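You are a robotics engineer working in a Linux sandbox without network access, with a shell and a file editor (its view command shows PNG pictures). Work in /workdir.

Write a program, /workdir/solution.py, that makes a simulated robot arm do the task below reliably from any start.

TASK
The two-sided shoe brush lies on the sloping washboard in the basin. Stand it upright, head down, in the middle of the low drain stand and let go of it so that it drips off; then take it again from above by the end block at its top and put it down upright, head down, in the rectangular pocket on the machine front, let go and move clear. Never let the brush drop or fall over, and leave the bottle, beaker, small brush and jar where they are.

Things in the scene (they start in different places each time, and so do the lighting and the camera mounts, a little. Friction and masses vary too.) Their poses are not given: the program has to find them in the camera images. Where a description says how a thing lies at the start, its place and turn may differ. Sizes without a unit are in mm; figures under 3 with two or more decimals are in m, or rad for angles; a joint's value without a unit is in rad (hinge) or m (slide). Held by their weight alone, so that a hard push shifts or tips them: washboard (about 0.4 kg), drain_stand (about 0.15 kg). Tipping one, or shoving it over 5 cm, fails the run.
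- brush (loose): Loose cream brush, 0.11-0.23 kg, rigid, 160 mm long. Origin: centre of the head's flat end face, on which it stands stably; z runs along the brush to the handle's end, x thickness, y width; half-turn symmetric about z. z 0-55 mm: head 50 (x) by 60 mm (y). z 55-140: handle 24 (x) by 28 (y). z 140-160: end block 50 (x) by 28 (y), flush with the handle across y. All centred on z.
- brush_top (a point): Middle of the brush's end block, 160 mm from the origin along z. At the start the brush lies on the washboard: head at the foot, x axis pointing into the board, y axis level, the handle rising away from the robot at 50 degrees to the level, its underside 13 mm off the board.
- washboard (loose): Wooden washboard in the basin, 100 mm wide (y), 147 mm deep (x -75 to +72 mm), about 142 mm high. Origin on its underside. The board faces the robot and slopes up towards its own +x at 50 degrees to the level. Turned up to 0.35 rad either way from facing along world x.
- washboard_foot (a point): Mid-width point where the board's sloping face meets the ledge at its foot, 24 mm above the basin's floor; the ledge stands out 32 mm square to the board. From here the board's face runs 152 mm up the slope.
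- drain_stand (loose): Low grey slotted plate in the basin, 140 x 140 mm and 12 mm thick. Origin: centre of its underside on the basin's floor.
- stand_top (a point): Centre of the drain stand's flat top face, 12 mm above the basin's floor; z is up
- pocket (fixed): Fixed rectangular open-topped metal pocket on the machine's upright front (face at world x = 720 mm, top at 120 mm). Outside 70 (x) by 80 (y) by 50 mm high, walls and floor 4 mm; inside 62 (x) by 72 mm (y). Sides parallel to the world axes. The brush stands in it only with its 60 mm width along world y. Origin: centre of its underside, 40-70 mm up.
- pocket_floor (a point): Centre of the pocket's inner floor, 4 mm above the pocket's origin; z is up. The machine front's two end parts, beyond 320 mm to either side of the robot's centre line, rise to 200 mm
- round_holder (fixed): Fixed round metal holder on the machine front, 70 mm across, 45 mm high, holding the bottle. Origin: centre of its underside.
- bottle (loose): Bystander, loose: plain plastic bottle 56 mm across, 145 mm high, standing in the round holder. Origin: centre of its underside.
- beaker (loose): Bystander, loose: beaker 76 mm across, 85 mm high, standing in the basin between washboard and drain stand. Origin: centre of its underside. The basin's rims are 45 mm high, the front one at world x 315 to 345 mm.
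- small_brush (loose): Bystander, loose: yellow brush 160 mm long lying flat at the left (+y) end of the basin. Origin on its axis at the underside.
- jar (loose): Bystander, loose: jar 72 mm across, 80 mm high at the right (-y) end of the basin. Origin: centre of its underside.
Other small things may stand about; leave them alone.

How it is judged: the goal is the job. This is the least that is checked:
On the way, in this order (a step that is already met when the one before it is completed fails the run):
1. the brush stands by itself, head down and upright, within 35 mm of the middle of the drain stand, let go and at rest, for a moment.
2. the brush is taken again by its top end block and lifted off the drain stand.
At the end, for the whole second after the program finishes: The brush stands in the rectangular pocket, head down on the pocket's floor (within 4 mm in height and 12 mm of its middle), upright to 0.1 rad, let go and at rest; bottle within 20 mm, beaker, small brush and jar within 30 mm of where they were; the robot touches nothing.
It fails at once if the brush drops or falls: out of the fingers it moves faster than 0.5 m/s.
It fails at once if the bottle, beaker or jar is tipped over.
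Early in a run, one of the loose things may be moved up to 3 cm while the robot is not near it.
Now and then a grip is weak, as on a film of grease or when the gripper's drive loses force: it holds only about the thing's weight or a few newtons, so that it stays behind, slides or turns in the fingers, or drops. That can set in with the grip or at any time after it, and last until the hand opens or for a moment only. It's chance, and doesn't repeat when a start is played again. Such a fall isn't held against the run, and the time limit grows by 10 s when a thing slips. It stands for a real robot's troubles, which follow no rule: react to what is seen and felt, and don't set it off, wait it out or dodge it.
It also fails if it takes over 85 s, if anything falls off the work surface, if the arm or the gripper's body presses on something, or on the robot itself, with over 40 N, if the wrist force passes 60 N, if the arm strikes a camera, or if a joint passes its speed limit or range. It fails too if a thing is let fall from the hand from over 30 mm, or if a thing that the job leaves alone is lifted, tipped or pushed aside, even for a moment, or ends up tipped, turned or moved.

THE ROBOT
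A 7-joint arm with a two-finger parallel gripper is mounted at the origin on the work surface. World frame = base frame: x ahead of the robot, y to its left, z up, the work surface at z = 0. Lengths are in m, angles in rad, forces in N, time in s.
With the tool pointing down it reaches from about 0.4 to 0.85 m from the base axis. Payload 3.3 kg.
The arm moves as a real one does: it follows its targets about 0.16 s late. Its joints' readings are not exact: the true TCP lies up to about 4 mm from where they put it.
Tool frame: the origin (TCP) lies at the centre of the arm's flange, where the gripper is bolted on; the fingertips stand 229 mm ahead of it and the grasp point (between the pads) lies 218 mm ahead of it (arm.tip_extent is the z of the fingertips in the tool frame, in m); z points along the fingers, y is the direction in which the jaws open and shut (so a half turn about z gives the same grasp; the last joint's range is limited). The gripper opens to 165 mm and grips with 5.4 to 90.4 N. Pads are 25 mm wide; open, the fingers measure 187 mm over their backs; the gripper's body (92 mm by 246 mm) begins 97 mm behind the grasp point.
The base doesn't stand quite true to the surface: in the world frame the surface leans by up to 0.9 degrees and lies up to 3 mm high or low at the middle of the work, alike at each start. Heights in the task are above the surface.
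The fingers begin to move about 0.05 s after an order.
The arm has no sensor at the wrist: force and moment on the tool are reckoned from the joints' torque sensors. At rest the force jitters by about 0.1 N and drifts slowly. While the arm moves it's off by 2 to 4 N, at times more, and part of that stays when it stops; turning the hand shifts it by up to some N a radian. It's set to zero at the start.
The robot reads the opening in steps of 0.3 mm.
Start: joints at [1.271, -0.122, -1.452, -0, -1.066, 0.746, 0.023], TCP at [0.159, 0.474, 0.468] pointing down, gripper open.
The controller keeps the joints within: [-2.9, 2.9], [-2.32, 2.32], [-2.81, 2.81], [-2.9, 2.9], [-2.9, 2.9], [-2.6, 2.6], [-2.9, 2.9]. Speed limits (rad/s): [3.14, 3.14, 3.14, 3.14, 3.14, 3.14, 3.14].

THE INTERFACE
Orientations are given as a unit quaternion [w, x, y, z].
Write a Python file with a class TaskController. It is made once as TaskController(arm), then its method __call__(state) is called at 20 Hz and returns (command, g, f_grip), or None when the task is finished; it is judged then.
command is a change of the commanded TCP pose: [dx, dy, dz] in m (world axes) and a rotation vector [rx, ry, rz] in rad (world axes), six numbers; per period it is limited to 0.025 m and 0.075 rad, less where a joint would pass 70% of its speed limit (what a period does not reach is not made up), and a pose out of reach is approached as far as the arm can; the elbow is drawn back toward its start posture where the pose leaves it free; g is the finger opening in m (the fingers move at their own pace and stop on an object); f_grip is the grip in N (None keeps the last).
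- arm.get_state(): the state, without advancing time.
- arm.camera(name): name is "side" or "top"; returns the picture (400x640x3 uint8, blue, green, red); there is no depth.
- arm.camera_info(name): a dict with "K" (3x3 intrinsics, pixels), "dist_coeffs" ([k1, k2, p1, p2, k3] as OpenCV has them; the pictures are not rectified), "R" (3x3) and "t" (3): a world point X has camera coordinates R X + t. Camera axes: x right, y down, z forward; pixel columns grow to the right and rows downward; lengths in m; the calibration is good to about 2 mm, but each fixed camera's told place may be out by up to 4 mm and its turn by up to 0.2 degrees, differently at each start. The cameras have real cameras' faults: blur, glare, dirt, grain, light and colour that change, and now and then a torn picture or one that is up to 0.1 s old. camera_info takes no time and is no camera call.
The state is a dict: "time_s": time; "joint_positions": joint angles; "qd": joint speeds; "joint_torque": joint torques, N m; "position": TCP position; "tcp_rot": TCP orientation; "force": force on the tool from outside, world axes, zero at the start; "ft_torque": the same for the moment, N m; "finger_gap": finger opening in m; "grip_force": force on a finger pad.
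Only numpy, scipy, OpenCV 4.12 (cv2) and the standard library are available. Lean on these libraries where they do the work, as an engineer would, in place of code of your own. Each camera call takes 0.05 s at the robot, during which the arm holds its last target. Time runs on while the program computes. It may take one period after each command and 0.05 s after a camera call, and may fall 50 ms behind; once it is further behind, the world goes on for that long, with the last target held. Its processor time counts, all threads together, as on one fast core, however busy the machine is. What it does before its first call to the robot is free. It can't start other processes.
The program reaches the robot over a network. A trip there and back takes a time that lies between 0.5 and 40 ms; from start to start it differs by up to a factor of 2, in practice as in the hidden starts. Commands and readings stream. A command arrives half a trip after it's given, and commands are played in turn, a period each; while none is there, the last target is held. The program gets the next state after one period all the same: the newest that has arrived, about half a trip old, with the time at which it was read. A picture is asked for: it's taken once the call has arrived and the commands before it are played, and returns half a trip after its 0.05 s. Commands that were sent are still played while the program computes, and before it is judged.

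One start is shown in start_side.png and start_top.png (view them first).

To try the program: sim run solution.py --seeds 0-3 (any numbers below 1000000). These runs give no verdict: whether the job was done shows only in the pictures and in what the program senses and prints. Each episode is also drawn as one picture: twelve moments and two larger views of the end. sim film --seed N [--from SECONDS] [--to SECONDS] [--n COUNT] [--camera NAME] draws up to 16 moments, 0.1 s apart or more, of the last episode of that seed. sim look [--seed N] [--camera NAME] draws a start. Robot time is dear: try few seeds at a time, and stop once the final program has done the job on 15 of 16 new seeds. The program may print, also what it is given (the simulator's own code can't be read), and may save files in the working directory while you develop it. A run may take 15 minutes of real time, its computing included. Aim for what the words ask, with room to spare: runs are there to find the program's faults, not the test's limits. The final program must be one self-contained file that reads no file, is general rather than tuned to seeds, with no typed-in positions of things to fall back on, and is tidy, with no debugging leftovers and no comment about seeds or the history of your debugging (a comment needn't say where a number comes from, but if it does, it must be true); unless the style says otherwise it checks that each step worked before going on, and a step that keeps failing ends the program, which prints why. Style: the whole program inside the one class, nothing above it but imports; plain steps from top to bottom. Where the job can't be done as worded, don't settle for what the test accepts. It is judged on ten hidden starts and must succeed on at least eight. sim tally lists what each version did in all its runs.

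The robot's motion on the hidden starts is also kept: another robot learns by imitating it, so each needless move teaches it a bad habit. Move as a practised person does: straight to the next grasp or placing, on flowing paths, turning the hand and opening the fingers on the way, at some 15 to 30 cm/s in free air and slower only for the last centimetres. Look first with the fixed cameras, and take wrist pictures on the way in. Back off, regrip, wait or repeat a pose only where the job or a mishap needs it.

View /workdir/start_side.png

View /workdir/start_top.png

```bash
cd /workdir; ls -la; sim --help; sim run --help; sim look --help; sim film --help; nproc; python3 -c "import cv2,scipy,sys;print(cv2.__version__,scipy.__version__,sys.version)"
```

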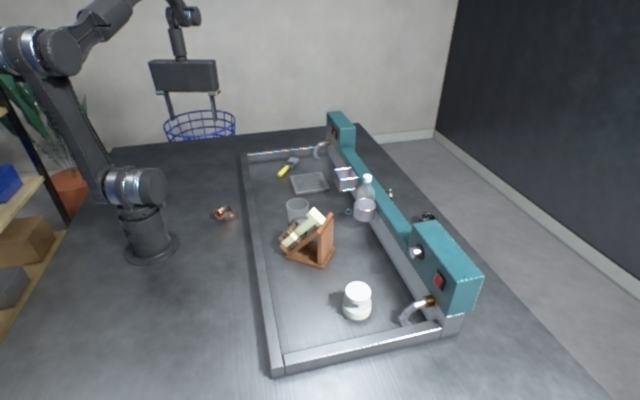

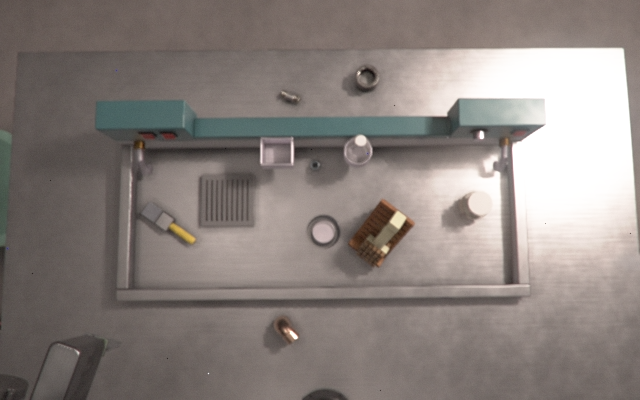

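```text
total 568
drwxr-xr-x  3 agent agent   4096 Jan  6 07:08 .
drwxr-xr-x 23 root  root    4096 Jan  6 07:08 ..
drwxr-xr-x  2 agent agent   4096 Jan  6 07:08 pics
-rw-r--r--  1 agent agent 267735 Jan  1  1970 start_side.png
-rw-r--r--  1 agent agent 295337 Jan  1  1970 start_top.png
usage: sim [-h] {run,look,film,tally} ...

positional arguments:
  {run,look,film,tally}

options:
  -h, --help            show this help message and exit
usage: sim run [-h] [--seeds SEEDS] [--film] program

positional arguments:
  program

options:
  -h, --help     show this help message and exit
  --seeds SEEDS
  --film
usage: sim look [-h] [--seed SEED] [--camera CAMERA]

options:
  -h, --help       show this help message and exit
  --seed SEED
  --camera CAMERA
usage: sim film [-h] [--seed SEED] [--from START] [--to STOP] [--n N]
                [--camera CAMERA]

options:
  -h, --help       show this help message and exit
  --seed SEED
  --from START
  --to STOP
  --n N
  --camera CAMERA
4
4.12.0 1.16.1 3.13.15 (main, Aug  5 2026, 12:25:43) [GCC 15.3.0]
```

```bash
cd /workdir; mkdir -p data; cat > probe.py <<'E'
import numpy as np, cv2, pickle, time, os
class TaskController:
    def __init__(s, arm):
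        s.arm=arm
        d={'info':{n:arm.camera_info(n) for n in('side','top')},'side':[],'top':[]}
        print([a for a in dir(arm) if not a.startswith('_')], arm.tip_extent)
        for i in range(4):
            for n in('side','top'): d[n].append(arm.camera(n))
        d['state']=arm.get_state()
        print(d['info'],d['state'])
        k=len(os.listdir('/workdir/data'))
        pickle.dump(d,open(f'/workdir/data/p{k}.pkl','wb'))
    def __call__(s,st): return None
E
time sim run probe.py --seeds 0-3; ls data pics; sim tally
```

```text
seed 0: ran (1.83 s)
  peaks (forces smoothed over 0.04 s; joint_speed as a share of its limit): {'wrist_N': 0.01, 'joint_speed': 0.0}
  printed:
    ['Unreachable', 'camera', 'camera_info', 'get_state', 'tip_extent'] 0.2292
    {'side': {'K': array([[354.9,   0. , 319.5],
           [  0. , 354.9, 199.5],
           [  0. ,   0. ,   1. ]]), 'dist_coeffs': array([-0.05,  0.06,  0.  ,  0.  ,  0.  ]), 'R': array([[ 0.97577116, -0.21824037,  0.01554927],
           [-0.10701958, -0.53806314, -0.83608305],
           [ 0.19083356,  0.81416165, -0.54838249]]), 't': array([-0.54452671,  0.14701664,  1.11854728])}, 'top': {'K': array([[507.33333333,   0.        , 332.16666667],
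           [  0.        , 507.33333333, 208.16666667],
           [  0.        ,   0.        ,   1.        ]]), 'dist_coeffs': array([-0.0148,  0.    ,  0.    ,  0.    ,  0.    ]), 'R': array([[-0.00593984, -0.99996856,  0.00525268],
           [-0.9933646 ,  0.00529714, -0.11488566],
           [ 0.11485422, -0.00590023, -0.99336483]]), 't': array([-0.02076782,  0.55774276,  1.28276672])}} {'time_s': 0.525, 'joint_positions': array([ 1.26944868e+00, -1.20133621e-01, -1.45200239e+00,  1.47243134e-05,
           -1.06707620e+00,  7.48316829e-01,  2.36947735e-02]), 'qd': array([-1.09500464e-03, -4.23573261e-04,  2.03557565e-05, -6.01200112e-05,
           -5.75526977e-05, -4.17602797e-04, -3.89136757e-04]), 'joint_torque': array([  0.16157277, -22.33413743,  31.01473584,  -1.56532669,
             2.65904816,  -0.15904449,  -0.04507365]), 'position': array([0.15940282, 0.47375355, 0.46646676]), 'tcp_rot': array([-0.00226673, -0.58337333,  0.81219919, -0.00170199]), 'force': array([-0.10466042, -0.34805462, -0.11461262]), 'ft_torque': array([-0.06546601,  0.02895718, -0.0149876 ]), 'grip_force': 0.0, 'finger_gap': 0.165088}
seed 1: ran (1.86 s)
  peaks (forces smoothed over 0.04 s; joint_speed as a share of its limit): {'wrist_N': 0.01, 'joint_speed': 0.0}
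  printed:
    ['Unreachable', 'camera', 'camera_info', 'get_state', 'tip_extent'] 0.2292
    {'side': {'K': array([[354.9,   0. , 319.5],
           [  0. , 354.9, 199.5],
           [  0. ,   0. ,   1. ]]), 'dist_coeffs': array([-0.05,  0.06,  0.  ,  0.  ,  0.  ]), 'R': array([[ 0.97154025, -0.23633631, -0.01595914],
           [-0.14497891, -0.53999895, -0.82908519],
           [ 0.18732501,  0.80780337, -0.5588945 ]]), 't': array([-0.53261781,  0.1721324 ,  1.11772375])}, 'top': {'K': array([[507.33333333,   0.        , 332.16666667],
           [  0.        , 507.33333333, 208.16666667],
           [  0.        ,   0.        ,   1.        ]]), 'dist_coeffs': array([-0.0148,  0.    ,  0.    ,  0.    ,  0.    ]), 'R': array([[-0.02013132, -0.99979664,  0.0011901 ],
           [-0.99216757,  0.01983091, -0.12332984],
           [ 0.12328116, -0.00366357, -0.99236502]]), 't': array([3.15823849e-06, 5.56326666e-01, 1.30229642e+00])}} {'time_s': 0.55, 'joint_positions': array([ 1.26944265e+00, -1.20140997e-01, -1.45200007e+00,  1.74121913e-05,
           -1.06707576e+00,  7.48321384e-01,  2.36913932e-02]), 'qd': array([-4.87988146e-04, -7.59981108e-04,  2.38575477e-04, -9.40837950e-04,
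           -5.07660752e-04,  2.03023356e-04,  3.21621615e-05]), 'joint_torque': array([ 1.00092948e-01, -2.23543956e+01,  3.09126347e+01, -1.57579001e+00,
            2.55152178e+00,  3.89789832e-03, -1.94382382e-02]), 'position': array([0.15940444, 0.47375097, 0.4664717 ]), 'tcp_rot': array([-0.00226529, -0.58337252,  0.81219978, -0.00169925]), 'force': array([-0.14684533,  0.0609522 ,  0.20521771]), 'ft_torque': array([-0.00271856,  0.00411866, -0.00687266]), 'grip_force': 0.0, 'finger_gap': 0.165088}
seed 2: ran (1.88 s)
  peaks (forces smoothed over 0.04 s; joint_speed as a share of its limit): {'wrist_N': 0.01, 'joint_speed': 0.0}
  printed:
    ['Unreachable', 'camera', 'camera_info', 'get_state', 'tip_extent'] 0.2292
    {'side': {'K': array([[354.9,   0. , 319.5],
           [  0. , 354.9, 199.5],
           [  0. ,   0. ,   1. ]]), 'dist_coeffs': array([-0.05,  0.06,  0.  ,  0.  ,  0.  ]), 'R': array([[ 0.97198798, -0.23438115,  0.01745993],
           [-0.1216862 , -0.56540843, -0.81578538],
           [ 0.20107671,  0.79080894, -0.57809114]]), 't': array([-0.55173889,  0.14896561,  1.12285482])}, 'top': {'K': array([[507.33333333,   0.        , 332.16666667],
           [  0.        , 507.33333333, 208.16666667],
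           [  0.        ,   0.        ,   1.        ]]), 'dist_coeffs': array([-0.0148,  0.    ,  0.    ,  0.    ,  0.    ]), 'R': array([[ 0.01470942, -0.99948083,  0.02866522],
           [-0.99283491, -0.01799961, -0.11813068],
           [ 0.11858531, -0.0267222 , -0.99258423]]), 't': array([-0.03334207,  0.55954929,  1.30667049])}} {'time_s': 0.575, 'joint_positions': array([ 1.26944958e+00, -1.20143663e-01, -1.45200156e+00,  2.09565098e-05,
           -1.06707698e+00,  7.48322570e-01,  2.36897649e-02]), 'qd': array([ 1.13708933e-04, -1.04648525e-03,  1.81485686e-04,  1.44166932e-05,
           -6.70446175e-04, -2.07794998e-04, -3.71667059e-05]), 'joint_torque': array([ 1.56691634e-01, -2.23231066e+01,  3.09878087e+01, -1.62805500e+00,
            2.60239579e+00, -6.52403698e-02,  2.14445707e-02]), 'position': array([0.1593999 , 0.47375113, 0.46647204]), 'tcp_rot': array([-0.00226682, -0.58337634,  0.81219704, -0.00169826]), 'force': array([-0.06292641, -0.08192923,  0.00962713]), 'ft_torque': array([ 0.00828848, -0.00621303,  0.01135658]), 'grip_force': 0.0, 'finger_gap': 0.165088}
seed 3: ran (1.86 s)
  peaks (forces smoothed over 0.04 s; joint_speed as a share of its limit): {'wrist_N': 0.01, 'joint_speed': 0.0}
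  printed:
    ['Unreachable', 'camera', 'camera_info', 'get_state', 'tip_extent'] 0.2292
    {'side': {'K': array([[354.9,   0. , 319.5],
           [  0. , 354.9, 199.5],
           [  0. ,   0. ,   1. ]]), 'dist_coeffs': array([-0.05,  0.06,  0.  ,  0.  ,  0.  ]), 'R': array([[ 0.97318357, -0.22948908,  0.01576411],
           [-0.11387057, -0.54016259, -0.83382125],
           [ 0.19986805,  0.80966607, -0.55180941]]), 't': array([-0.52961371,  0.15477733,  1.0998858 ])}, 'top': {'K': array([[507.33333333,   0.        , 332.16666667],
           [  0.        , 507.33333333, 208.16666667],
           [  0.        ,   0.        ,   1.        ]]), 'dist_coeffs': array([-0.0148,  0.    ,  0.    ,  0.    ,  0.    ]), 'R': array([[ 0.02331876, -0.99971662, -0.00478595],
           [-0.99557041, -0.02278537, -0.09121612],
           [ 0.09108122,  0.0068918 , -0.99581962]]), 't': array([-0.00837895,  0.53693373,  1.32209499])}} {'time_s': 0.55, 'joint_positions': array([ 1.26945123e+00, -1.20136920e-01, -1.45200670e+00,  8.59308471e-06,
           -1.06708146e+00,  7.48318854e-01,  2.36938638e-02]), 'qd': array([-4.81654851e-06,  6.98522417e-07,  4.34461161e-04,  9.44952298e-04,
           -4.97744688e-04, -1.22254580e-04, -4.05247948e-04]), 'joint_torque': array([ 2.80070944e-02, -2.22792868e+01,  3.08829666e+01, -1.63224506e+00,
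            2.55952967e+00, -4.89273555e-02, -3.36878917e-02]), 'position': array([0.15940226, 0.47375065, 0.46646571]), 'tcp_rot': array([-0.00226825, -0.58337413,  0.8121986 , -0.00170687]), 'force': array([0.04805625, 0.05033202, 0.18820293]), 'ft_torque': array([-5.12091193e-03,  1.88153709e-02,  6.36596118e-05]), 'grip_force': 0.0, 'finger_gap': 0.165088}
4 run
data:
p0.pkl
p1.pkl
p2.pkl
p3.pkl

pics:
version 1, probe.py: 4 runs, on seeds 0-3; peak wrist force 0 N, highest fall 0 mm, largest shift of a thing to be left alone 0 mm
The program as it stands hasn't run.

real	0m16.656s
user	0m0.045s
sys	0m0.012s
```

```bash
cd /workdir; sim run probe.py --seeds 4-15 | grep seed; cat > v.py <<'E'
import pickle,cv2,numpy as np
for c in('top','side'):
  for j in range(2):
    ims=[pickle.load(open(f'data/p{k}.pkl','rb'))[c][0] for k in range(j*8,j*8+8)]
    ims=[cv2.resize(i[60:330,90:570] if c=='top' else i[100:370,130:610],None,fx=1.6,fy=1.6,interpolation=cv2.INTER_CUBIC) for i in ims]
    cv2.imwrite(f'pics/m_{c}{j}.png',np.vstack([np.hstack(ims[r*2:r*2+2]) for r in range(4)]))
E
python3 v.py
```

View /workdir/pics/m_top0.png

View /workdir/pics/m_top1.png

View /workdir/pics/m_side0.png

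View /workdir/pics/m_side1.png

```text
seed 4: ran (1.82 s)
seed 5: ran (1.85 s)
seed 6: ran (1.84 s)
seed 7: ran (1.85 s)
seed 8: ran (1.93 s)
seed 9: ran (1.93 s)
seed 10: ran (1.93 s)
seed 11: ran (1.91 s)
seed 12: ran (1.93 s)
seed 13: ran (1.89 s)
seed 14: ran (1.88 s)
seed 15: ran (1.93 s)
```

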